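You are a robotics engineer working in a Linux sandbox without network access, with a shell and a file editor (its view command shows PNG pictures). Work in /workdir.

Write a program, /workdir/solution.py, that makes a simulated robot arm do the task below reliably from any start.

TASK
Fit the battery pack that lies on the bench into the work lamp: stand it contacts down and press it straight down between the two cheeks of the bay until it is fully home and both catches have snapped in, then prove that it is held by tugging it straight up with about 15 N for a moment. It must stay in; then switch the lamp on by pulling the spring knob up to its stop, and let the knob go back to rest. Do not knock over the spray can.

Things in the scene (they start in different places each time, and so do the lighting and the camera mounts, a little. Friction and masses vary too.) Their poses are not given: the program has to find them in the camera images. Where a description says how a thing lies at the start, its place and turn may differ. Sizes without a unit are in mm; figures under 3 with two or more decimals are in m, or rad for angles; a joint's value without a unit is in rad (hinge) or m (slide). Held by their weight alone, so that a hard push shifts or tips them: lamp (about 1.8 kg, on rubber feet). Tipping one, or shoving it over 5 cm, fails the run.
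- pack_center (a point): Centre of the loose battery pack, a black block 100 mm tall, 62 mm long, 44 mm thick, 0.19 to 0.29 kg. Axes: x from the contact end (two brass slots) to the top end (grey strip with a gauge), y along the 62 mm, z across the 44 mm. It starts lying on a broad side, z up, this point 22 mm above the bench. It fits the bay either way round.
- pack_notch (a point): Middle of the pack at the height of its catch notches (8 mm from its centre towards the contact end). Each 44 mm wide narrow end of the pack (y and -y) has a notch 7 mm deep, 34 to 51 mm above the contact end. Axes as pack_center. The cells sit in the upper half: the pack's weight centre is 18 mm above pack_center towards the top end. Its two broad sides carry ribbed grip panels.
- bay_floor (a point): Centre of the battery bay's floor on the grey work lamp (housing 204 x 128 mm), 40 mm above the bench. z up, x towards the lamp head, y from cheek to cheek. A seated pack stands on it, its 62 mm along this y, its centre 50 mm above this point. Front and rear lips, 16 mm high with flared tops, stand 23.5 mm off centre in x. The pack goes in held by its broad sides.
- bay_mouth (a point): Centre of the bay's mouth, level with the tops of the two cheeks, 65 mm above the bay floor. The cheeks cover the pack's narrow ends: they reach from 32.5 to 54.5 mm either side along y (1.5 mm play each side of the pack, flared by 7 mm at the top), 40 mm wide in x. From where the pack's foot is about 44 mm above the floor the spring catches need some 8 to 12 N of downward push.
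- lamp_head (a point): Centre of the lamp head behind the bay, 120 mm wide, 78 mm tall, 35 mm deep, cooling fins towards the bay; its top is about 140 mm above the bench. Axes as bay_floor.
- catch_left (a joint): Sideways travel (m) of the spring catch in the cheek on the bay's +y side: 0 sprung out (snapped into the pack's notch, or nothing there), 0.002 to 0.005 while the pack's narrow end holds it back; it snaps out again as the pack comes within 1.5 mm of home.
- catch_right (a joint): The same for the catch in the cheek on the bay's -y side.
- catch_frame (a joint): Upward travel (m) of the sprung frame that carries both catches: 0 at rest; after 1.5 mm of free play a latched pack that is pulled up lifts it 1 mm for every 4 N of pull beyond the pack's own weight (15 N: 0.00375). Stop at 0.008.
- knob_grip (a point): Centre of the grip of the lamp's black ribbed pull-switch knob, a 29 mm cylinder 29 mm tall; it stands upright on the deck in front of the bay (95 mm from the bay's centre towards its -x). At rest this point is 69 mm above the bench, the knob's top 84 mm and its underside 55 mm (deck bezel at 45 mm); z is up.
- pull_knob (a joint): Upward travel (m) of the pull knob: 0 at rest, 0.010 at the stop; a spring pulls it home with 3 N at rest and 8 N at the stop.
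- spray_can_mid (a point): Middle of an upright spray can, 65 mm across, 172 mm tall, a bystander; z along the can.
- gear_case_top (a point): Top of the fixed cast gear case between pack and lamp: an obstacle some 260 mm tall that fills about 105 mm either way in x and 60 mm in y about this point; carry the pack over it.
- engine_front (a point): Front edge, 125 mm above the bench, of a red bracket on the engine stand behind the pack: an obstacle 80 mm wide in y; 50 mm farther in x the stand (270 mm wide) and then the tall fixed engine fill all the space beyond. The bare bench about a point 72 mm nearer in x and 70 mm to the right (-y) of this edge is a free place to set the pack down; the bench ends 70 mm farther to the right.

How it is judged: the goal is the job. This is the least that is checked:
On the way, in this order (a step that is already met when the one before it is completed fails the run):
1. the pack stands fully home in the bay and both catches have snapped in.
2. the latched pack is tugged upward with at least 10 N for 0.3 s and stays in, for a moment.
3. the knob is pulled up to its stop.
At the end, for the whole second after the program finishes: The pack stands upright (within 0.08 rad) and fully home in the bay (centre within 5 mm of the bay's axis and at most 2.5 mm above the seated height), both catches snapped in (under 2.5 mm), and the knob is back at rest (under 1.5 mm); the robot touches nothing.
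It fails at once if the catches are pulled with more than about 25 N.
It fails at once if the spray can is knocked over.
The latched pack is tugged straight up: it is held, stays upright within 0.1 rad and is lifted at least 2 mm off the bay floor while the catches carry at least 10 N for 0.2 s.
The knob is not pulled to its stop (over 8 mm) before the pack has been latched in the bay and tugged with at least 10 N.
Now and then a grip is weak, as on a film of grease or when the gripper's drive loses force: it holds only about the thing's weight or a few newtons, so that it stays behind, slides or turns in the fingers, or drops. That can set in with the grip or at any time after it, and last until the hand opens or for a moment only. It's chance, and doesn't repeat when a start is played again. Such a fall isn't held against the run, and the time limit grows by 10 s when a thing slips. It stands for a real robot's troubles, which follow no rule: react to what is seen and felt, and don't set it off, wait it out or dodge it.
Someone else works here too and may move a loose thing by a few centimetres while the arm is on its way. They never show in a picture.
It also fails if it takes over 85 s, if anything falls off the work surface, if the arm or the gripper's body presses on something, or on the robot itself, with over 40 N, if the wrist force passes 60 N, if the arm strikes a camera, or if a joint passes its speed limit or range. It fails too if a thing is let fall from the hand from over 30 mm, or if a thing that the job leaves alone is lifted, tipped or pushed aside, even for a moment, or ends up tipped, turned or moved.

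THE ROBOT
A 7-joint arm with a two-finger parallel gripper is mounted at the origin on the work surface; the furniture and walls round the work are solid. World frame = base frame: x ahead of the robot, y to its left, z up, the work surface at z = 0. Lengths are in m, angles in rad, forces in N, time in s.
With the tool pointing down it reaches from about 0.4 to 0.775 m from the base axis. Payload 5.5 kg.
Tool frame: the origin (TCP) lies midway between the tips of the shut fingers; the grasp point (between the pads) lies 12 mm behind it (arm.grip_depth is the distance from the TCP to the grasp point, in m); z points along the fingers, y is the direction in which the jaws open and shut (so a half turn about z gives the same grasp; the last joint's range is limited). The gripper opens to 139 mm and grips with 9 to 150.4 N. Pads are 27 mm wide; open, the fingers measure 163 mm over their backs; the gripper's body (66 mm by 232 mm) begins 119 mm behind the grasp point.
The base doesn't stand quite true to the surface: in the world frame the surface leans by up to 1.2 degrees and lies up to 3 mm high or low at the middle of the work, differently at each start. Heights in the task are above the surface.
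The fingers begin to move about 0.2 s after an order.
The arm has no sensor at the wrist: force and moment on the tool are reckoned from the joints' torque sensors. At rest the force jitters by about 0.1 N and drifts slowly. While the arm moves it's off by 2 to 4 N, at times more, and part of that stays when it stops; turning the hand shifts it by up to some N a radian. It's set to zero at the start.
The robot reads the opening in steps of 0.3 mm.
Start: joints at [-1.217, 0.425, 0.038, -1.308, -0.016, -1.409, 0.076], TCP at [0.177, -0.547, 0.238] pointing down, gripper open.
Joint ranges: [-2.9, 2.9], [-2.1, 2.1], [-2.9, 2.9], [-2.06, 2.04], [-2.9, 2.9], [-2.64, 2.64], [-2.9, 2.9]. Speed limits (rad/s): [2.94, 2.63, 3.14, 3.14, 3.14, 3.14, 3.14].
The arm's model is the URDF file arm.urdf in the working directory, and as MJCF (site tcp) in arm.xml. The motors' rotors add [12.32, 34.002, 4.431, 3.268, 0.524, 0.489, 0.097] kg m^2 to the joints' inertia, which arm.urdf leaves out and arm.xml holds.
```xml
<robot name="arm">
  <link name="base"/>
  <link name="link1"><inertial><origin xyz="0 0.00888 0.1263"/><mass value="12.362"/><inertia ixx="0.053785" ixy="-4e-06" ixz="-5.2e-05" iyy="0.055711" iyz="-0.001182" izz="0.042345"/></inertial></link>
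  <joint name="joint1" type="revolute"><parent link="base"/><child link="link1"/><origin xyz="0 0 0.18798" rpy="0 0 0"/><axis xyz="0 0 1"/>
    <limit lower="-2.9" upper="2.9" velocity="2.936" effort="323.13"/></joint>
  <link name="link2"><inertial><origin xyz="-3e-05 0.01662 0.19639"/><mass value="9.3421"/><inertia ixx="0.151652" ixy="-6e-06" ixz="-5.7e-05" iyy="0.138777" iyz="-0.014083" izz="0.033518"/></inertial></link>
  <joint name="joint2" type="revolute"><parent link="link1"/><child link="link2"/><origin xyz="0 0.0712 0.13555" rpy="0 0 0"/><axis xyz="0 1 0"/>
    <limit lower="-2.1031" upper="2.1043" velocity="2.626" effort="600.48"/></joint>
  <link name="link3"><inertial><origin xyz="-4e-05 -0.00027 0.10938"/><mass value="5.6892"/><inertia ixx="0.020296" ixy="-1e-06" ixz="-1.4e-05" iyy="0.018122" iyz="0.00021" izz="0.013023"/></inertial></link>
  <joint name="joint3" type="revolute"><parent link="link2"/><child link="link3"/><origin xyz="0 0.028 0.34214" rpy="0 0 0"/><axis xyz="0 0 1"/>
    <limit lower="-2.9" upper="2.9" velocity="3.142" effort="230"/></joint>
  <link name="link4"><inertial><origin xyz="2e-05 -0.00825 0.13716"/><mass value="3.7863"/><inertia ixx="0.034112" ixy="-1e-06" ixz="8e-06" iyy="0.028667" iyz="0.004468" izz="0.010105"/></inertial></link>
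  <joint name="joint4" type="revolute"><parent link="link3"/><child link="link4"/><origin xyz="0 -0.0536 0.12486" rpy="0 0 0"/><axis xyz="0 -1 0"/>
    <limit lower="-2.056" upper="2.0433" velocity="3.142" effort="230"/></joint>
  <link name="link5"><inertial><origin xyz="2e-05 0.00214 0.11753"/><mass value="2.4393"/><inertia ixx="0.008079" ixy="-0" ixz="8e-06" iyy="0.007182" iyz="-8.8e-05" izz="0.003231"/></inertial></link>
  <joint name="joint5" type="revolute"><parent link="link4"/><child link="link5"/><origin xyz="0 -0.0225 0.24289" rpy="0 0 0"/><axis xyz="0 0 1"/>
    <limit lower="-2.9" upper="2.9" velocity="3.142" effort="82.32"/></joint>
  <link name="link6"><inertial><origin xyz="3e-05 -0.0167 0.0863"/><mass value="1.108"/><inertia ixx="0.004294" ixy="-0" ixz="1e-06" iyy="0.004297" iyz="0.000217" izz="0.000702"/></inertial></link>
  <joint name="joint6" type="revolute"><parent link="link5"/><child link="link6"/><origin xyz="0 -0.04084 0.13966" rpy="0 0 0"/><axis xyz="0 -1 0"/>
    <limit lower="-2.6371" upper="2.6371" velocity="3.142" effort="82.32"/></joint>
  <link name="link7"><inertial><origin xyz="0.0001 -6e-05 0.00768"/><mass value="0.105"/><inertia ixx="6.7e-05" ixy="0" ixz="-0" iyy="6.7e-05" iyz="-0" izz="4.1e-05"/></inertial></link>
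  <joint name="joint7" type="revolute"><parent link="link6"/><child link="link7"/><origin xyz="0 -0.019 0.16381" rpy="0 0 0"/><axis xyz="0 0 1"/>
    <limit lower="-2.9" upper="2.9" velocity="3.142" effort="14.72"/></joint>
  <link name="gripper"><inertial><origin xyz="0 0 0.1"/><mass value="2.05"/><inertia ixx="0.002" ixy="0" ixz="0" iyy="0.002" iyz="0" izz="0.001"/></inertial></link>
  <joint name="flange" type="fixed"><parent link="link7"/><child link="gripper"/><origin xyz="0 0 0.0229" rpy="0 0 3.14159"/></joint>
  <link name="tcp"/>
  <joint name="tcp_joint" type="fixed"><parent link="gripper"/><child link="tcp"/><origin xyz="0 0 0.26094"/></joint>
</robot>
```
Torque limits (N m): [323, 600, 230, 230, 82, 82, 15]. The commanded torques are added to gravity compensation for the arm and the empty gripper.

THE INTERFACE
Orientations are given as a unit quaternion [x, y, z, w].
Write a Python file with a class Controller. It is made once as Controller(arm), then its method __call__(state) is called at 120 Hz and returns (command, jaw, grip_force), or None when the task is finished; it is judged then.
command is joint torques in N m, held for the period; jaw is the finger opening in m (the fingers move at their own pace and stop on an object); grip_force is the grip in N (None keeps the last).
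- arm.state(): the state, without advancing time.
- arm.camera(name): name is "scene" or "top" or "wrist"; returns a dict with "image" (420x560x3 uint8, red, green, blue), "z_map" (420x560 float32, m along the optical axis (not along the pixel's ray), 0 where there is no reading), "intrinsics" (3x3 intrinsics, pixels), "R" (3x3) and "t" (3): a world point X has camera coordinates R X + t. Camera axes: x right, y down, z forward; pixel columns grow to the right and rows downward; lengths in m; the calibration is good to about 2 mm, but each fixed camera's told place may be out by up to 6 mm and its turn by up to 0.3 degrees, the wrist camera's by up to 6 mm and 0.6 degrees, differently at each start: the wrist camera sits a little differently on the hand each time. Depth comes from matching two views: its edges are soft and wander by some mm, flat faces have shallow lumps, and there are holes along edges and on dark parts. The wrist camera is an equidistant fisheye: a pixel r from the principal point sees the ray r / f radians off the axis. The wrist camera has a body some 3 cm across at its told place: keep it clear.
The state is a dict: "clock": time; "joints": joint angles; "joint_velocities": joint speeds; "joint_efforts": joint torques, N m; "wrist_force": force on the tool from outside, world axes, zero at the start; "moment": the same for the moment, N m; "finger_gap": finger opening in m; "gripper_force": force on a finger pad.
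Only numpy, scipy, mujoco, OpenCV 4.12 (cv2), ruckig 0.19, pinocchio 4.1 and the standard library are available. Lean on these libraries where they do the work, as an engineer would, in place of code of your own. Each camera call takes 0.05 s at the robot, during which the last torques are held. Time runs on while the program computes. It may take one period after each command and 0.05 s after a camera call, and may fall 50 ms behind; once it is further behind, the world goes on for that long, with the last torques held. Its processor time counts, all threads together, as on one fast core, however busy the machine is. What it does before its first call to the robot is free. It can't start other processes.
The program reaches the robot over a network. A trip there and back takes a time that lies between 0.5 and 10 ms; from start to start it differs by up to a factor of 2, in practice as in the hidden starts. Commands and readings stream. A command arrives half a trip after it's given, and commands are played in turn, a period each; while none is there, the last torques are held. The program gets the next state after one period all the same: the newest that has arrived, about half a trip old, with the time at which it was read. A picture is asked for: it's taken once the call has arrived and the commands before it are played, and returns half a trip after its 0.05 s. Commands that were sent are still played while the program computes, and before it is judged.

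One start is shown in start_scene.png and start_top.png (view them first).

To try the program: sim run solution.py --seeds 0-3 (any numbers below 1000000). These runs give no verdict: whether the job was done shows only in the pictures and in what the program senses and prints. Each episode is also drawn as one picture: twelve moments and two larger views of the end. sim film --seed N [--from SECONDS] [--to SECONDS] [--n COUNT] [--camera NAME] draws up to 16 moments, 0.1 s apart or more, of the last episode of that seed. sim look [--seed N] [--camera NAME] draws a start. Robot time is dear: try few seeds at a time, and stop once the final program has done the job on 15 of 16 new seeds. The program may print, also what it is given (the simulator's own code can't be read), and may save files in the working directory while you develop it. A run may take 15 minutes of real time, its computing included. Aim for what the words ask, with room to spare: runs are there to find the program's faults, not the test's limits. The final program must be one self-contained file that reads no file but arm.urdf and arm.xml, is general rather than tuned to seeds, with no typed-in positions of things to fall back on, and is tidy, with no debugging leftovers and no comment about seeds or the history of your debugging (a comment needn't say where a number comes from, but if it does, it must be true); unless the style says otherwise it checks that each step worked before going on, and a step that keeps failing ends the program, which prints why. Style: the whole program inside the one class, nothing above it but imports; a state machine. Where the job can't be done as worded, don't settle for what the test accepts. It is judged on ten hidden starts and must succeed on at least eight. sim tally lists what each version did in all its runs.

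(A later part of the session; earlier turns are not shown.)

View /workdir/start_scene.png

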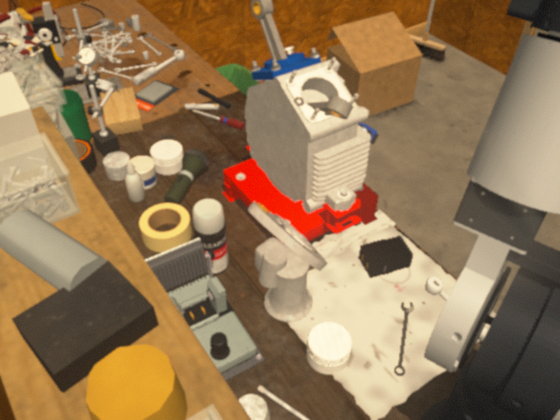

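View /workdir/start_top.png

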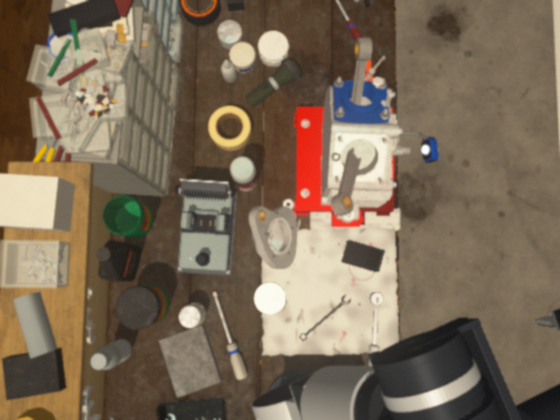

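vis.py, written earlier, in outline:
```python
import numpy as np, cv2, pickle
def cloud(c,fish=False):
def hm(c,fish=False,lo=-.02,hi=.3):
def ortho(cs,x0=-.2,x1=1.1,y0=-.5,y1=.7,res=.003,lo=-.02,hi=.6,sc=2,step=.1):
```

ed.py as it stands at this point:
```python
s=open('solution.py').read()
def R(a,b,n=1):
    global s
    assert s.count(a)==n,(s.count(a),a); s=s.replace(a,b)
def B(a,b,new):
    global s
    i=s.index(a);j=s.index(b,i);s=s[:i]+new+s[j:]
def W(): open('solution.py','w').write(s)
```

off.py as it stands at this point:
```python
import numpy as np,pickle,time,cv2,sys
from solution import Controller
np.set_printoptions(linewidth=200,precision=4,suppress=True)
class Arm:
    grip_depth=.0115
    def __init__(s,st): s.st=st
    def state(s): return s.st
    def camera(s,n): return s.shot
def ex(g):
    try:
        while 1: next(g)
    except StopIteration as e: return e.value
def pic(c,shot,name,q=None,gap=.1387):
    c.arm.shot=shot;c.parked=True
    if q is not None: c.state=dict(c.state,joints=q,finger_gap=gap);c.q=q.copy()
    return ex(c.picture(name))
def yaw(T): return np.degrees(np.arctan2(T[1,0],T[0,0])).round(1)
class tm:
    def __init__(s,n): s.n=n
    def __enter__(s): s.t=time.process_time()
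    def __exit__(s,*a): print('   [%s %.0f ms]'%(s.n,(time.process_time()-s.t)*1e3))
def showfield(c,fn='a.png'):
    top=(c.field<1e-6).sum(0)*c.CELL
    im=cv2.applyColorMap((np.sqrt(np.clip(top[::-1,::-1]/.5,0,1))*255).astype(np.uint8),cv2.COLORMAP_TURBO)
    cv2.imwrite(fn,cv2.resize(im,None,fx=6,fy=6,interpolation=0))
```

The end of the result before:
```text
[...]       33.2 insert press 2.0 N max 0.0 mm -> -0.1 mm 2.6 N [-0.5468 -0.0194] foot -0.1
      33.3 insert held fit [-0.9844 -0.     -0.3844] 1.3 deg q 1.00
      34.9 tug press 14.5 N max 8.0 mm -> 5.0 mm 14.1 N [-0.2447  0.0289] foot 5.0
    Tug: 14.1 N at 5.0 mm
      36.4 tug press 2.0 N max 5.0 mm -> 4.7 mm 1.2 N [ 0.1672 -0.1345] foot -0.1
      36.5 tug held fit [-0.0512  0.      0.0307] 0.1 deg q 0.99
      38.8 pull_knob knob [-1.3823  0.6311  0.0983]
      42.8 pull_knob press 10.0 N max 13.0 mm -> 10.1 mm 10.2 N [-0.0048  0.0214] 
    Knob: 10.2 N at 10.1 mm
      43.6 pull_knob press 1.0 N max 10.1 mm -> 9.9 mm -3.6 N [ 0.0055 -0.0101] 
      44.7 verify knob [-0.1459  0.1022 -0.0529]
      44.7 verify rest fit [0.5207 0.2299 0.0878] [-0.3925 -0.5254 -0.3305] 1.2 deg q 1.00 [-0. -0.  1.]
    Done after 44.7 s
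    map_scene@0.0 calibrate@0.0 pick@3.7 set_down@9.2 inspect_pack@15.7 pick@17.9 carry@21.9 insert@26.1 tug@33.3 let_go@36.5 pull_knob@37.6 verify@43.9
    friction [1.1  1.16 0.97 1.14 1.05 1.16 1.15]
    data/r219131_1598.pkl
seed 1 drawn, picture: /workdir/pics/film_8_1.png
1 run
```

```bash
cd /workdir; cat > an.py <<'E'
from vis import *
import mujoco,sys
log,pics=pickle.load(open(sys.argv[1],'rb'))
t0,t1=(float(sys.argv[2]),float(sys.argv[3])) if len(sys.argv)>2 else (0,999)
log=[l for l in log if t0<=l['clock']<=t1]
L={k:np.array([l[k] for l in log]) for k in log[0]};t=L['clock']
m=mujoco.MjModel.from_xml_path('arm.xml');d=mujoco.MjData(m)
def fk(Q):
    o=[]
    for q,b in zip(Q,L['base']): d.qpos[:]=q;mujoco.mj_kinematics(m,d);o.append(b[:3,:3]@d.site_xpos[0]+b[:3,3])
    return np.array(o)
P=fk(L['joints']);Pr=fk(L['qr']-.01*L['qdr'])
plot([('z',t,P[:,2]*1e3),('xy',t,(P[:,:2]-P[0,:2])*1e3),('tcp err',t,(Pr-P)*1e3),('F',t,L['wrist_force']-L['tare']),('qerr',t,L['qr']-.01*L['qdr']-L['joints']),('qd',t,L['joint_velocities']),('gap',t,np.c_[L['finger_gap'],L['jaw']]),('gf',t,L['gripper_force'])],'c.png')
W=[p for p in pics if t0<=p['t_']<=t1];ims=[]
for p in W:
    im=(p['image'][:280,:,::-1] if p['name']=='wrist' else p['image'][80:360,:,::-1]).copy();cv2.putText(im,'%s %.1f'%(p['now'],p['t_']),(5,275),0,.6,(0,255,255));ims.append(im)
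while len(ims)%3 or not ims: ims.append(np.zeros((280,560,3),np.uint8))
cv2.imwrite('b.png',np.vstack([np.hstack(ims[i:i+3]) for i in range(0,len(ims),3)]))
E
python an.py data/r219131_1598.pkl; cp b.png a.png; cp c.png d.png; python an.py data/r219131_1598.pkl 26 45
```

View /workdir/pics/film_8_1.png

View /workdir/a.png

View /workdir/d.png

View /workdir/c.png

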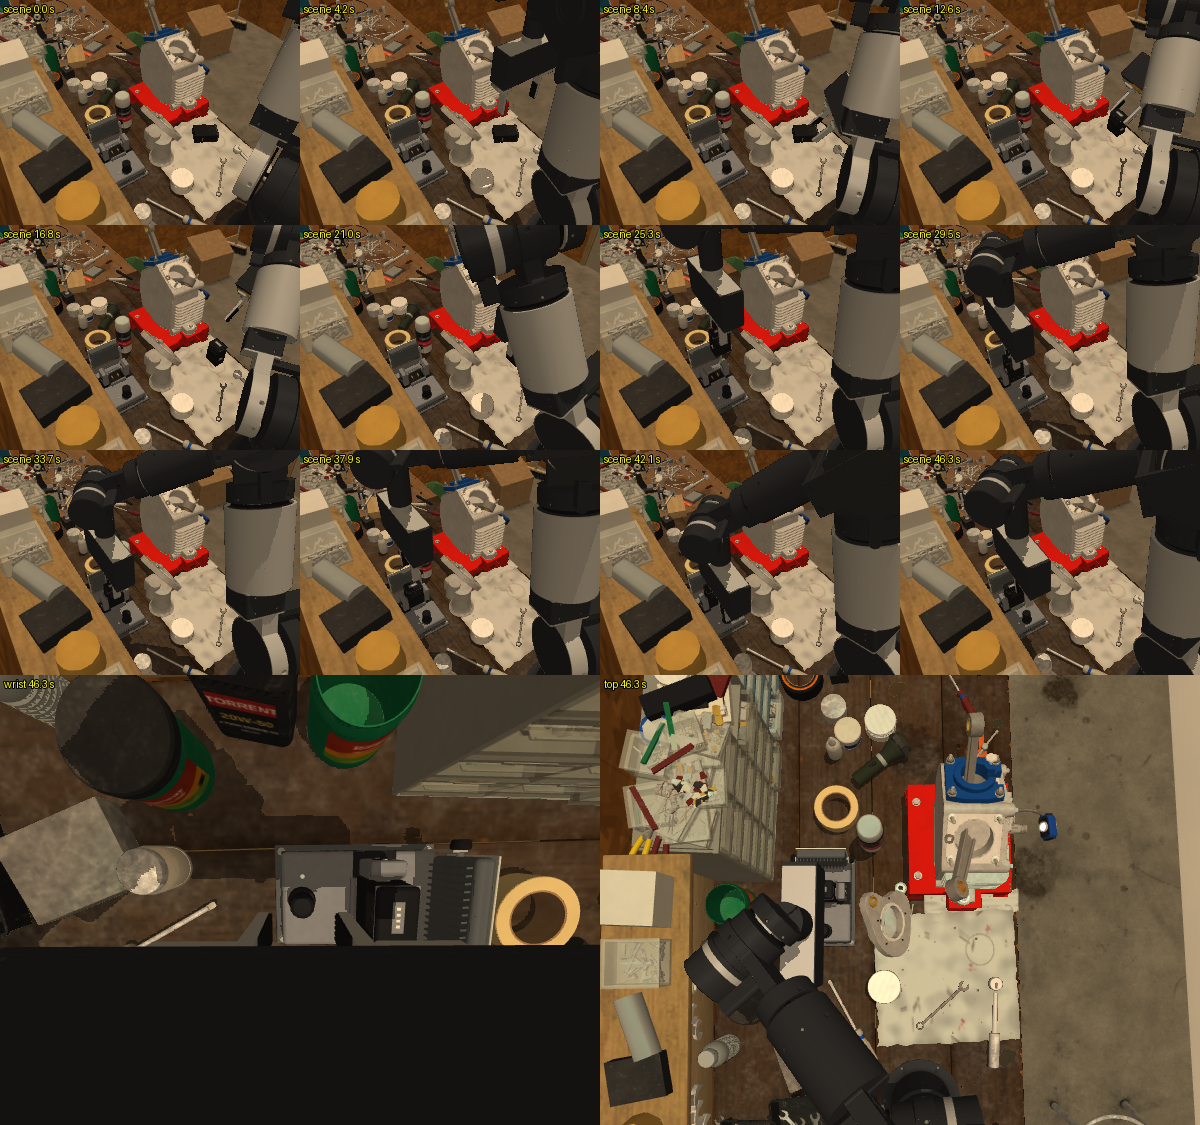

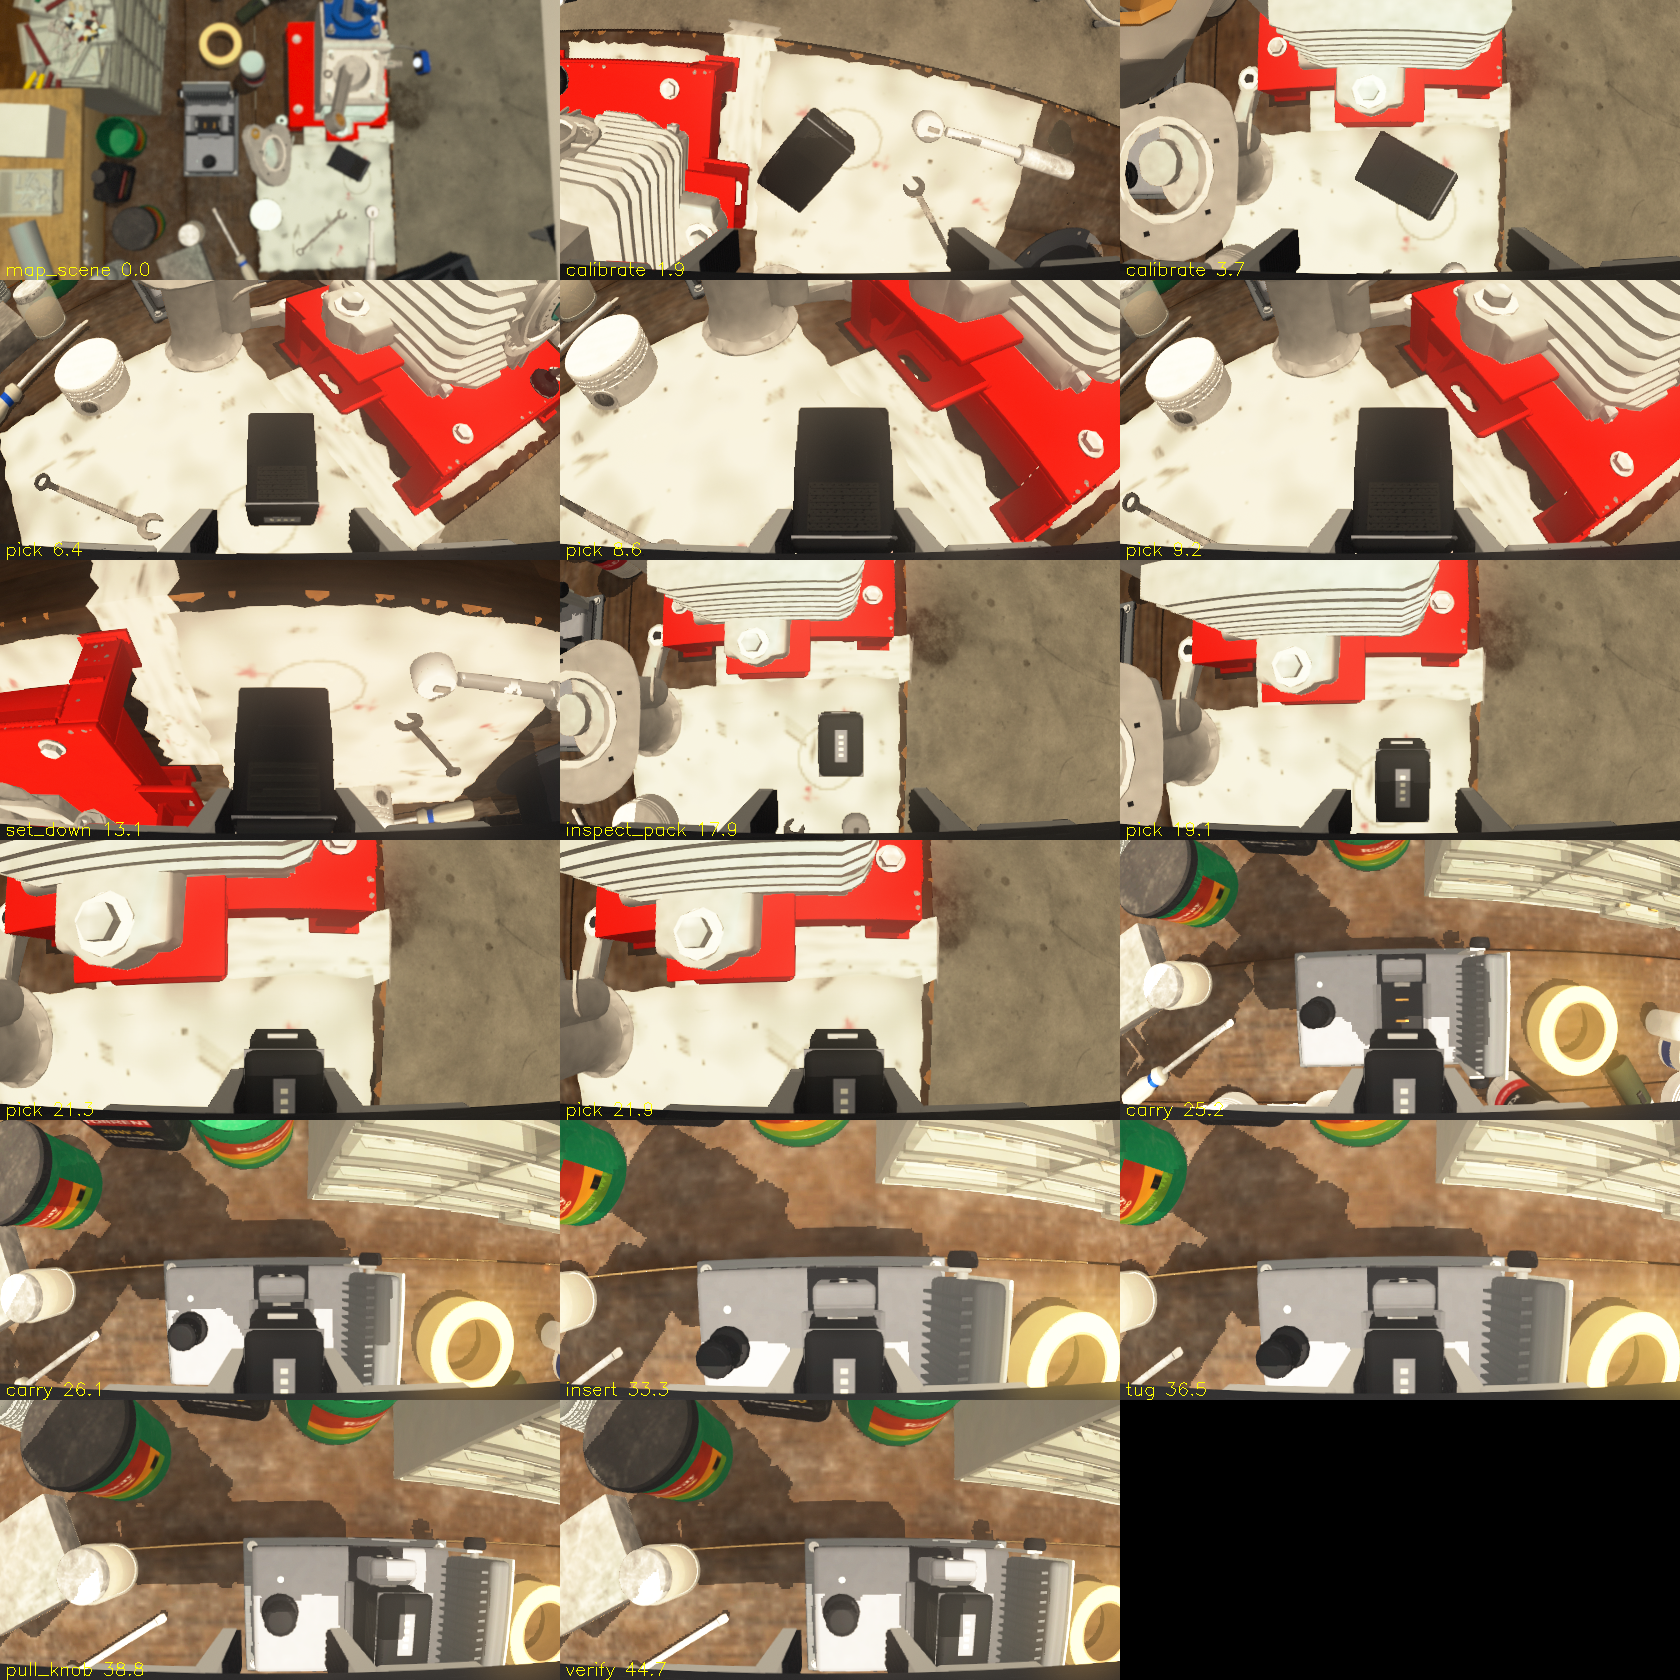

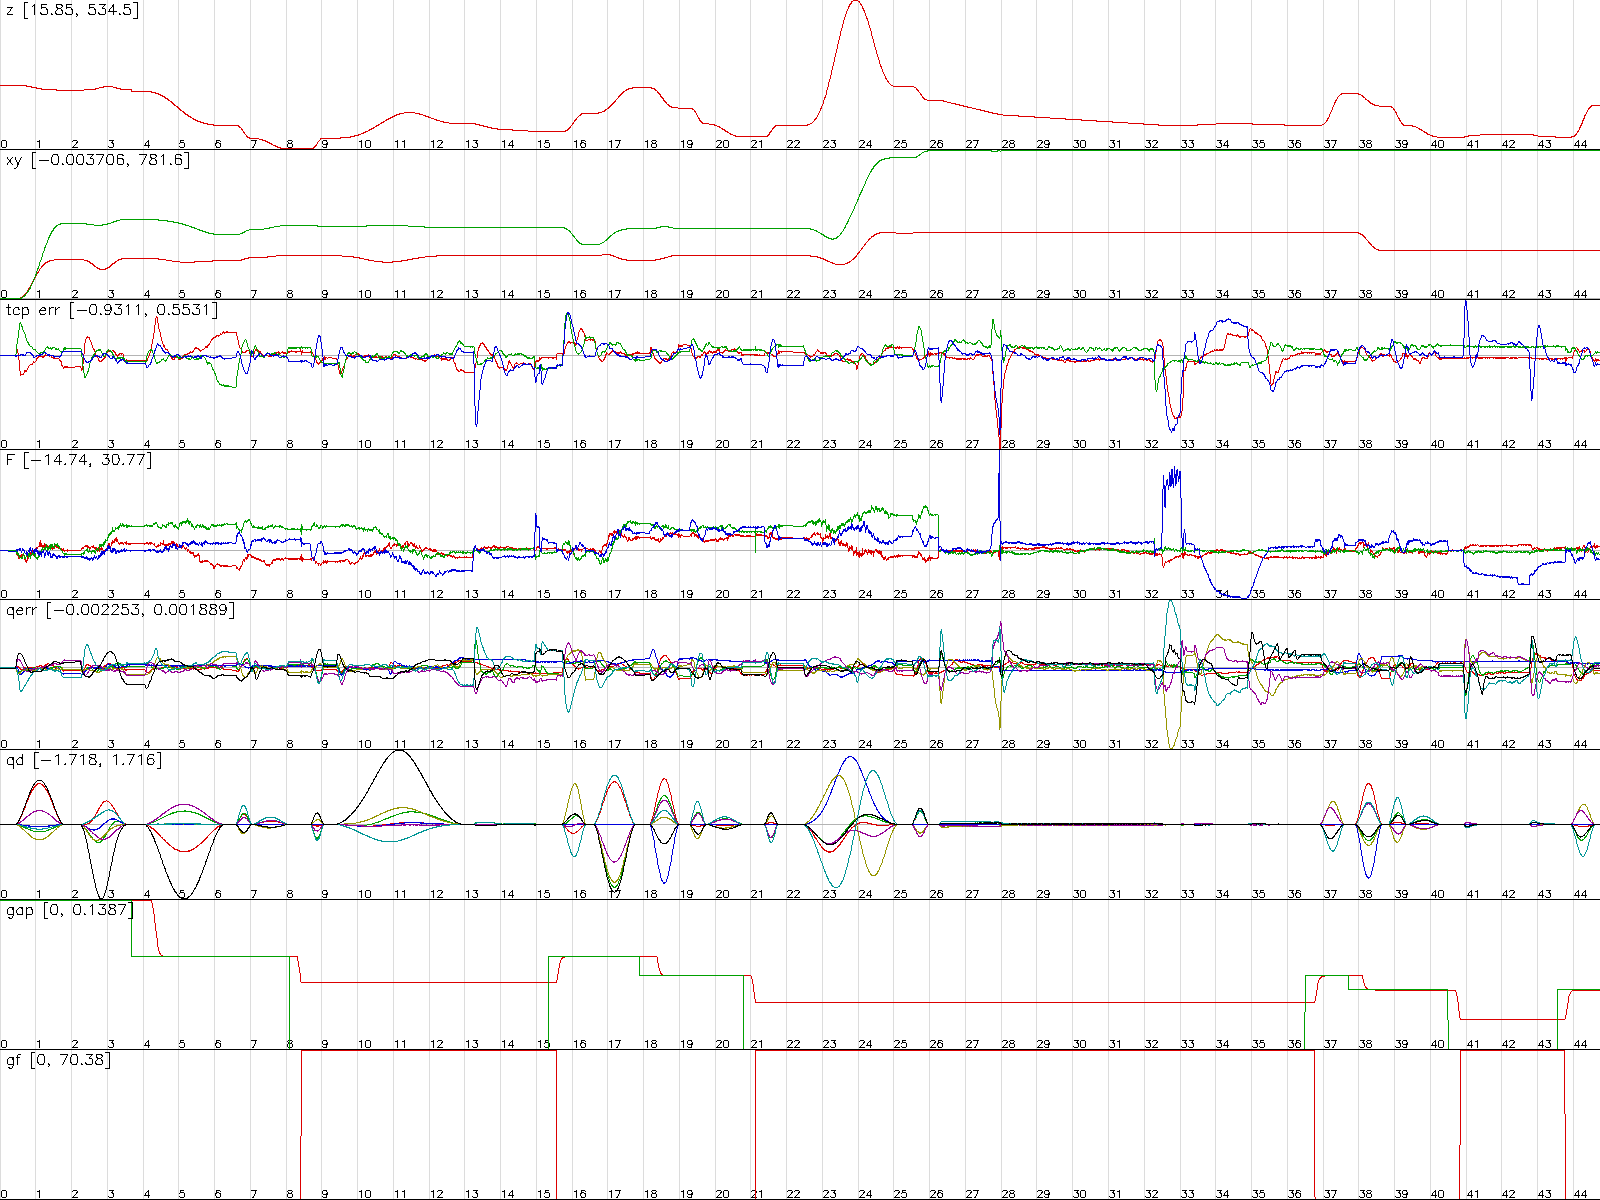

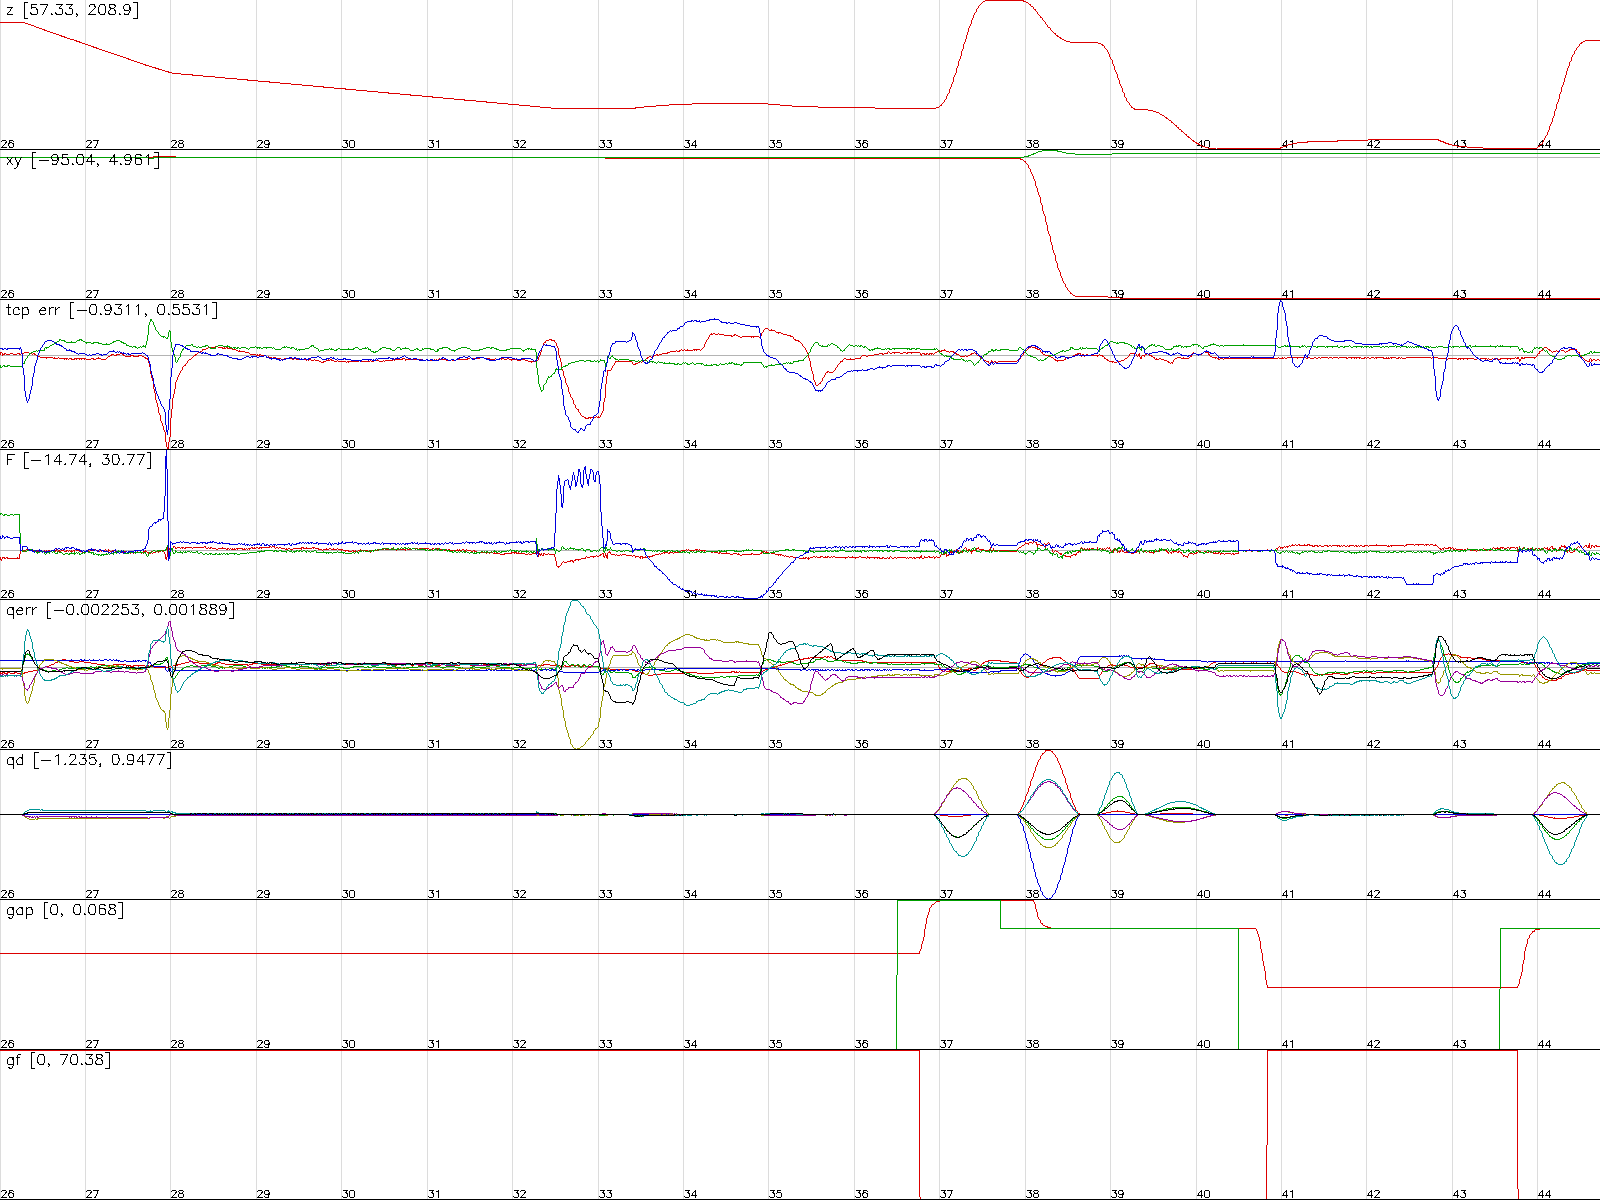

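```bash
cd /workdir; python - <<'E'
from ed import *
R("import BPoly, CubicSpline","import CubicSpline")
R("grey_opening, map_coordinates","grey_opening, label, map_coordinates")
R("        self.rng = np.random.default_rng(0)\n","")
R("cv2.SIFT_create(500, contrastThreshold=0.015)","cv2.SIFT_create(contrastThreshold=0.008)")
R("        self.obstacles = np.zeros((0, 3))\n","        self.obstacles = self.gear_case = np.zeros((0, 3))\n")
R("""between the jaws
""","""between the jaws
        self.tugged = False
""")
R("""        self.scenery = np.nan_to_num(grid.height)
""","""        self.scenery = np.nan_to_num(grid.height)
        self.gear_case = self.find_gear_case(grid)
""")
R("    def find_free_place(",'''    def find_gear_case(self, grid):
        """Points on the lid of the box that the gear case is said to fill."""
        blobs = label(cv2.blur(self.scenery, (3, 3)) > 0.14)[0]
        away = np.linalg.norm(grid.places - (self.pack[:2, 3] + self.lamp[:2, 3]) / 2, axis=2)
        case = grid.places[(blobs == blobs[blobs > 0][np.argmin(away[blobs > 0])]) & (away < 0.13)]
        lid = np.mgrid[-0.105:0.106:0.003, -0.06:0.061:0.003, 0.26:0.26:1j].reshape(3, -1).T
        return lid + [*(case.min(0) + case.max(0)) / 2, 0]

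    def find_free_place(''')
R("""        points = self.obstacles = self.obstacles[self.box_distance(self.obstacles, self.pack) > 0.009]
""","""        self.obstacles = self.obstacles[self.box_distance(self.obstacles, self.pack) > 0.009]
        points = np.vstack([self.obstacles, self.gear_case])
""")
B("        view = yield from self.picture(\"wrist\")\n        self.refine_mount(view)\n        self.place_view(view)","    def let_go",'''        for back in (0.05, 0.0):
            view = yield from self.picture("wrist")
            if back:
                self.refine_mount(view)
                self.place_view(view)
            seen, quality = self.fit_resting_pack(view, self.pack)
            shift, turn = self.difference(self.pack, seen)
            if quality < 0.7 or shift > 0.008 or turn > 0.1:
                raise self.Fault("the pack has been moved", "inspect_pack")
            self.pack = seen
            target = self.pack @ grasp.pose
            yield from self.line(target @ self.pose([0, 0, -back]), 12.0, 0.3 if back else 0.09)

        self.tugged = False
        yield from self.close(grasp.width, "inspect_pack")
        yield from self.take_hold(grasp.width)
        if self.in_bay(self.pack):
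            return "insert"
        yield from self.line(self.pose(0.022 * self.UP - 0.008 * target[:3, 2]) @ self.tool())
        if (yield from self.check_hold()):
            yield from self.lower(self.lowest(self.pack))
            raise self.Fault("the pack slipped as it was lifted", "inspect_pack")
        return "carry" if self.fit_for_bay() else "set_down"

    def set_down(self):
        """Stands the held pack on the free place (or lays it there, if only that is possible)."""
        yield from self.withdraw()
        for attempt in range(3):
            yield from self.park()
            place = (self.plan_place(self.held, self.width, self.q, True)
                     or self.plan_place(self.held, self.width, self.q, False))
            if place is None and attempt == 0:
                raise self.Fault("no way to set the pack down", None)
            if place is None:
                break
            yield from self.move(place.q_before)
            if not (yield from self.check_hold()):
                break
        yield from self.lower(0.0)
        return "inspect_pack"

    def carry(self):
        """Brings the pack over the bay, measuring the lamp on the way."""
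        yield from self.withdraw()
        yield from self.park()
        yield from self.move(self.plan_hover().q_look)
        view = yield from self.picture("wrist")
        self.add_obstacles(view)
        yield from self.check_hold(view)
        if not self.measure_lamp(view):
            raise self.Fault("the bay's contacts are not in view", "carry")
        self.build_field()
        for _ in range(2):
            if not self.fit_for_bay():
                raise self.Fault("the pack has slipped too far in the fingers", "set_down")
            yield from self.move(self.plan_hover().q)
            view = yield from self.picture("wrist")
            knob = self.find_knob(view, self.knob)
            if knob is None or np.linalg.norm(knob - self.knob) > 0.004:
                raise self.Fault("the lamp has been moved", "carry")
            if not (yield from self.check_hold(view)):
                break
        return "insert"

    def insert(self):
        """Presses the pack straight down until it stands on the bay's floor."""
        down = -self.lamp[:3, 2]
        yield from self.zero_force()
        gap = self.foot_height()
        _, force = yield from self.press(down, self.SEAT_FORCE, gap + 0.005, rush=gap - 0.003, dwell=0.2, give=True)
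        yield from self.press(down, 2.0, 0.0, dwell=0.05)
        yield from self.check_hold()
        if force < 0.8 * self.SEAT_FORCE:
            raise self.Fault("the fingers slid while pressing", "regrip")
        if self.foot_height() > 0.003:
            raise self.Fault(f"the pack jams {self.foot_height() * 1e3:.0f} mm above the floor", "carry")
        return "tug"

    def regrip(self):
        """Takes a fresh grip on the pack in the bay, opening just enough to let go of it."""
        if not self.in_bay(self.tool() @ self.held):
            return self.next_step()
        yield from self.release(0.012)
        upright = self.nearest_seated(self.pack)
        upright[:3, 3] = self.pack[:3, 3]
        targets = [upright @ self.grasp_pose(2, 0.0, self.TOP_GRASP, flip) for flip in (1, -1)]
        yield from self.line(min(targets, key=lambda t: self.difference(t, self.tool())[1]))
        yield from self.close(self.width, "inspect_pack")
        yield from self.take_hold(self.width)
        return "insert"

    def tug(self):
        """Pulls the pack up against its catches."""
        up = self.lamp[:3, 2]
        play, _ = yield from self.press(up, self.TUG_FORCE, 0.001, dwell=0.05)
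        yield from self.zero_force()    # within the free play the hand carries just the pack's weight
        lift, force = yield from self.press(up, self.TUG_FORCE, 0.0065 - play, dwell=0.7, give=True)
        print(f"Tug: {force:.1f} N, {(play + lift) * 1e3:.1f} mm up")
        yield from self.press(-up, 2.0, play + lift, dwell=0.05)
        slipped = yield from self.check_hold()
        if force < 0.85 * self.TUG_FORCE:
            raise self.Fault("the fingers slid" if slipped else "the catches did not hold", "regrip")
        self.tugged = True
        return "let_go"

''')
R("""            self.measure_lamp(view)
            raise""","""            self.measure_lamp(view)
            self.pack = self.nearest_seated(self.pack)
            raise""")
R("def nearest_upright","def nearest_seated")
R("self.grasp_pose(2, 0, 0.022, f)","self.grasp_pose(2, 0, self.TOP_GRASP, f)")
R("[2], [0], [0.022])","[2], [0], [self.TOP_GRASP])")
R("    PACK_WEIGHT = 2.4\n","    PACK_WEIGHT = 2.4\n    TOP_GRASP = 0.022                   # above the pack's centre, just over its weight centre\n")
R("(0.0, 0.025, -0.025)):","(0.0, -0.022, -0.045, 0.022)):")
R("""        if quality < 0.5:
            return False
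        seen = seen""","""        if quality < 0.5:
            print("The pack is not clearly seen in the fingers")
            return False
        seen = seen""")
B("            self.pack[2, 3] = min(","    def release",'''            resume = "inspect_pack" if self.lowest(self.pack) < 0.06 else "find_pack"
            self.pack[2, 3] = self.PACK_HALF[0]
            raise self.Fault("the pack fell out of the fingers", resume)

    def lower(self, height):
        """Lowers the held pack onto a surface at about `height` and lets go of it."""
        yield from self.zero_force()
        gap = max(self.lowest(self.tool() @ self.held) - height, 0.0)
        _, force = yield from self.press(-self.UP, 6.0, gap + 0.006, rush=gap - 0.003, dwell=0.05)
        if force < 4.0:
            yield from self.check_hold()
            if self.lowest(self.tool() @ self.held) > height + 0.012:
                raise self.Fault("nothing is felt under the pack", "set_down")
        else:
            yield from self.press(-self.UP, 2.5, 0.0, dwell=0.05)
        yield from self.release()

''')
R("""    def in_bay(self, pack=None):
        pack = np.linalg.inv(self.lamp) @ (self.pack if pack is None else pack)""","""    def next_step(self):
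        \"\"\"The state that takes the job on from how things stand.\"\"\"
        if self.held is not None:
            return "carry" if self.fit_for_bay() else "set_down"
        return "pull_knob" if self.tugged else "inspect_pack"

    def in_bay(self, pack):
        pack = np.linalg.inv(self.lamp) @ pack""")
R("""        return "carry" if self.fit_for_bay() else "set_down"

    def set_down""","""        return self.next_step()

    def set_down""")
B("    def after_bump","    def press","")
R("self.after_bump()","self.next_step()")
R("""self.held[2, 0] < -0.96
                and -0.005 < point[0] < 0.048 and abs(point[1]) < 0.015)""","""self.held[2, 0] < -0.93
                and -0.035 < point[0] < 0.06 and abs(point[1]) < 0.018)""")
R("broad sides, firmly and with the foot ahead","broad sides with its foot ahead")
B("    def plan_hover","    def plan_knob",'''    def plan_hover(self):
        """Where to hold the pack over the bay's mouth, and where to look past it into the bay."""
        ways = []
        for side, rise in product((1, -1), (0.065, 0.155)):
            tool = self.seated(side) @ np.linalg.inv(self.held)
            hover = self.pose((self.MOUTH - self.DECK + 0.02) * self.lamp[:3, 2]) @ tool
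            look = self.pose(rise * self.UP) @ hover @ self.pose([0.1 * rise - 0.048, 0, 0])
            room = min(self.hand_room([tool], self.width)[0] + 0.01, self.hand_room([look], self.width, True)[0])
            way = self.best_way(tool, hover, self.width, self.q, look)
            if way and room > 0:
                way.q, way.cost = way.q_before, way.cost + self.squeeze(room) + 8 * rise
                ways.append(way)
        if not ways:
            raise self.Fault("the bay cannot be reached", None)
        return min(ways, key=lambda w: w.cost)

''')
B("    def best_way","    @staticmethod\n    def squeeze",'''    def best_way(self, tool, before, gap, q_from, look=None):
        """The best arm posture for `tool` that also serves the poses on the way to it."""
        wrist = tool[:3, 3] - 0.45 * tool[:3, 2]
        heading, best = np.arctan2(wrist[1], wrist[0]), None
        for swivel in self.SWIVELS:
            path = [self.solve(tool, np.array([heading - 0.7 * swivel, 0.35, swivel, -1.5, 0, -1.3, 0]))]
            for pose in (before, before if look is None else look):
                path.append(None if path[-1] is None else self.solve(pose, path[-1]))
            if path[-1] is None or abs(np.diff(path, axis=0)).max() > 1.0:
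                continue
            room = self.arm_room(path).min()
            cost = (1.5 * self.squeeze(room) + 4 * max(0.0, 0.2 - self.slack(np.array(path)))
                    + 0.15 * abs(swivel) + 0.4 * np.linalg.norm(path[-1] - q_from))
            if room > 0 and (best is None or cost < best.cost):
                best = SimpleNamespace(q=path[0], q_before=path[1], q_look=path[2], cost=cost)
        return best

''')
R("def best_way(self, tool, before, gap, q_from, look=None)","def best_way(self, tool, before, q_from, look=None)")
R("[0, 0, -0.10]), grasp.gap, self.q)","[0, 0, -0.10]), self.q)")
R("@ tool, width + 0.024, q_from)","@ tool, q_from)")
R("hover, self.width, self.q, look)","hover, self.q, look)")
R("@ tool, 0.06, self.q)","@ tool, self.q)")
R("self.best_way(tool, tool, self.jaw, self.q)","self.best_way(tool, tool, self.q)")
R("def arm_room(self, path, gap)","def arm_room(self, path)")
R("(0.0, 0.6, -0.6, 1.1)","(0.0, 0.6, -0.6, 1.1, -1.1)")
R('raise self.Fault("no viewpoint can be reached", None)','raise self.Fault("no viewpoint can be reached", "find_pack")')
B("    def route(","    # ------------------------------------------------------------------ clearance",'''    def route(self, goal):
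        """A straight joint move, with the hand bowed away by the least that clears everything."""
        steps = np.linspace(0, 1, 33)
        gap = max(self.jaw, self.state["finger_gap"])
        shapes = []     # how the joints and the bow progress: together, or out first and in last
        for progress, bow in ((steps, np.sin(np.pi * steps)),
                              (0.5 - 0.5 * np.cos(np.pi * steps), 1 - (2 * steps - 1) ** 2),
                              (steps ** 3 * (10 - 15 * steps + 6 * steps ** 2), 1 - (2 * steps - 1) ** 4)):
            straight = self.q + progress[:, None] * (goal - self.q)
            shapes.append((straight, np.array([self.tool(q) for q in straight]), bow))
        bows = product((0, -0.04, -0.08, -0.13, 0.04), (0, -0.05, 0.05, -0.1), np.arange(0, 0.4, 0.025))
        for push in sorted(bows, key=lambda b: 1.5 * np.hypot(b[0], b[1]) + b[2]):
            for straight, tools, bow in shapes:
                tools = tools.copy()
                tools[:, :3, 3] += bow[:, None] * push
                run = np.r_[0, np.cumsum(np.linalg.norm(np.diff(tools[:, :3, 3], axis=0), axis=1))]

                def clear(room, run):       # close quarters at either end may be left gradually
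                    ramp = np.minimum(room[0] + 0.1 * run, room[-1] + 0.1 * (run[-1] - run))
                    return (room >= np.minimum(0.015, ramp - 0.003)).all()

                if not all(clear(self.hand_room(tools[::k], gap, True), run[::k]) for k in (8, 1)):
                    continue
                path = [self.q]
                for tool, step in zip(tools[1:], np.diff(straight, axis=0)):
                    path.append(self.solve(tool, path[-1] + step, 0.02))
                    if path[-1] is None or abs(path[-1] - path[-2]).max() > 0.5:
                        break
                else:
                    if abs(path[-1] - goal).max() < 0.01 and clear(self.arm_room(path), run):
                        return np.array(path)
        raise self.Fault("no free path", None)

''')
B("    def reach(","    def slack","")
R("""            if pushes[-1] > 0.9 * force:
                rush = min(rush, gone)
""","")
R("""            if gone < rush:
                speed = min(0.03, 0.008 + 5 * (rush - gone))""","""            if gone < rush:
                fast = min(0.028, 0.008 + 5 * (rush - gone))
                speed = max(speed, fast * (1 - max(pushes[-12:]) / (0.6 * force)))""")
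B("        for told, old_local, old_descriptors","        self.landmarks.append",'''        for told, old_local, old_descriptors in self.landmarks:
            apart = cdist(self.apply(told, old_local), self.apply(view.told, local))
            unlike = np.where(apart < 0.025, cdist(old_descriptors, descriptors), np.inf)
            best = unlike.argmin(1)
            good = (unlike.argmin(0)[best] == np.arange(len(best))) & (unlike.min(1) < 260)
            self.matches.append((told, old_local[good], view.told, local[best[good]]))
''')
R("from scipy.spatial.transform","from scipy.spatial.distance import cdist\nfrom scipy.spatial.transform")
W()
E
cat > t6.py <<'E'
from off import *
log,pics=pickle.load(open('data/r219131_1598.pkl','rb'));c=Controller(Arm(log[0]));c.arm.shot=pics[0];ex(c.map_scene());print(c.gear_case.mean(0))
V=[]
for i in (1,2,3,8):
    p=pics[i];v=pic(c,p,'wrist',p['q'],p['gap']);V.append(v)
    with tm('m'): c.refine_mount(v)
    x=c.mount_error;print(x*1e3,(x[:3]+np.cross(x[3:],[0,0,.4]))*1e3,[len(m[1]) for m in c.matches],len(c.landmarks[-1][1]))
c.level(V[:2])
for v in V[:2]: c.add_obstacles(v)
c.recognise_pack(V[1]);c.build_field();c.free_place=c.find_free_place(V[1]);showfield(c)
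def rt(goal,n):
    with tm(n): P=c.route(goal)
    Z=np.array([c.tool(q)[:3,3] for q in P]);c.parked=False;c.state['finger_gap']=c.jaw;k=sum(1 for _ in c.follow(P,.7,20));print(n,Z.min(0),Z.max(0),'T %.2f'%(k/120),goal.round(2))
c.q=pics[2]['q'];g=c.plan_pick();c.jaw=g.gap;rt(g.q_before,'pre');c.width=g.width;c.held=np.linalg.inv(g.pose);c.q=c.solve(c.pose([0,0,.025])@c.tool(g.q),g.q)
p=c.plan_place(c.held,c.width,c.q,True);rt(p.q_before,'place')
c.pack=c.tool(p.q)@c.held;c.held=None;c.q=c.solve(c.tool(p.q)@c.pose([0,0,-.11]),p.q);rt(c.viewpoint(c.pack[:3,3],.18,np.radians(range(-180,180,30))),'view')
g=c.plan_pick();c.jaw=g.gap;rt(g.q_before,'pre');c.width=g.width;c.held=np.linalg.inv(g.pose);q0=c.solve(c.pose([0,0,.03])@c.tool(g.q),g.q)
import pinocchio as pin
for x,y,a in ((.52,.23,-1),(.47,.21,-5),(.55,.21,-20),(.46,.29,-22),(.55,.29,-20)):
    c.held=np.linalg.inv(g.pose);c.q=q0;L0=c.lamp;c.lamp=c.pose([x,y,0],pin.exp3(np.radians([0,0,a])))
    loc=c.apply(np.linalg.inv(L0),c.obstacles);m=(abs(loc[:,0]+.015)<.13)&(abs(loc[:,1])<.09)&(loc[:,2]<.15);c.obstacles[m]=c.apply(c.lamp,loc[m]);c.build_field()
    print(x,y,a)
    with tm('hov'): h=c.plan_hover()
    print(h.cost,c.arm_room([h.q,h.q_look]));rt(h.q_look,'carry');rt(c.plan_hover().q,'hover');P0=c.pack;c.pack=c.seated(1);c.held=None;c.knob=c.apply(c.lamp,np.array([-.095,0,.084]))
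    k=c.plan_knob();rt(k,'knob');kk=c.solve(c.pose([0,0,-.11])@c.tool(k),k);print(c.arm_room([k,kk]),c.hand_room([c.tool(kk)],.055,True));c.pack=P0
E
OMP_NUM_THREADS=1 python t6.py
```

```text
[0.436 0.086 0.26 ]
   [m 1080 ms]
[0. 0. 0. 0. 0. 0.] [0. 0. 0.] [] 344
   [m 317 ms]
[ 4.7815 -1.8526 -0.1689  3.6397  2.5961  0.6198] [ 5.8199 -3.3084 -0.1689] [47] 239
   [m 303 ms]
[ 5.0776 -2.2302  0.5769  3.2997  1.3795  2.6377] [ 5.6294 -3.55    0.5769] [47, 46, 20] 587
   [m 268 ms]
[ 5.0396 -2.2213  0.6561  3.2303  1.3425  4.689 ] [ 5.5766 -3.5134  0.6561] [47, 46, 20, 23, 50, 27] 272
   [pre 8 ms]
pre [ 0.3669 -0.2018  0.098 ] [ 0.3862 -0.1298  0.2162] T 2.25 [-0.97  0.48  0.   -1.77  0.56 -1.24 -2.29]
   [place 28 ms]
place [ 0.3779 -0.1732  0.0411] [ 0.4058 -0.152   0.1061] T 4.92 [-0.88  0.94  0.   -1.23  0.55 -1.77  0.58]
   [view 9 ms]
view [ 0.3756 -0.2633  0.1335] [ 0.4057 -0.1777  0.23  ] T 1.19 [-0.34  0.12  0.   -1.73 -0.01 -1.3  -0.34]
   [pre 9 ms]
pre [ 0.3756 -0.1777  0.1605] [ 0.4006 -0.1671  0.23  ] T 0.83 [ 0.13  0.41 -0.6  -1.66  0.24 -1.16 -0.53]
0.52 0.23 -1
   [hov 29 ms]
2.028804710465555 [0.03 0.03]
   [carry 291 ms]
carry [ 0.3463 -0.1777  0.0905] [0.5207 0.2715 0.4326] T 5.72 [ 0.14  0.39  0.6  -1.36 -0.21 -1.48  2.31]
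   [hover 7 ms]
hover [0.52   0.23   0.1855] [0.5222 0.2715 0.2505] T 0.55 [ 0.05  0.37  0.6  -1.55 -0.21 -1.3   2.27]
   [knob 9 ms]
knob [0.425  0.23   0.1675] [0.52   0.2342 0.1855] T 0.62 [ 0.08  0.21  0.6  -1.82 -0.12 -1.17  2.31]
[0.03   0.0286] [0.0045]
0.47 0.21 -5
   [hov 29 ms]
1.9011650446525974 [0.03 0.03]
   [carry 294 ms]
carry [ 0.3777 -0.1777  0.0905] [0.4736 0.2789 0.4399] T 5.42 [ 0.55  0.37  0.   -1.36  0.01 -1.43  2.2 ]
   [hover 7 ms]
hover [0.47   0.21   0.1855] [0.474  0.2513 0.2505] T 0.55 [ 0.48  0.36  0.   -1.55  0.01 -1.25  2.14]
   [knob 9 ms]
knob [0.3754 0.21   0.1675] [0.47   0.2185 0.1855] T 0.62 [ 0.6   0.21  0.   -1.8   0.01 -1.15  2.26]
[0.03   0.0232] [0.004]
0.55 0.21 -20
   [hov 29 ms]
2.025333134799764 [0.03 0.03]
   [carry 308 ms]
carry [ 0.3474 -0.1777  0.0905] [0.5642 0.249  0.432 ] T 6.29 [ 0.1   0.46  0.6  -1.25 -0.24 -1.52  2.59]
   [hover 8 ms]
hover [0.55   0.21   0.1855] [0.5642 0.249  0.2505] T 0.56 [ 0.02  0.42  0.6  -1.49 -0.23 -1.32  2.56]
   [knob 9 ms]
knob [0.4607 0.21   0.1675] [0.55   0.2425 0.1855] T 0.71 [ 0.09  0.28  0.6  -1.72 -0.16 -1.2   2.13]
[0.03   0.0119] [0.0067]
0.46 0.29 -22
   [hov 26 ms]
Traceback (most recent call last):
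  File "/workdir/t6.py", line 23, in <module>
    with tm('hov'): h=c.plan_hover()
                      ~~~~~~~~~~~~^^
  File "/workdir/solution.py", line 572, in plan_hover
    raise self.Fault("the bay cannot be reached", None)
solution.Controller.Fault: the bay cannot be reached
```

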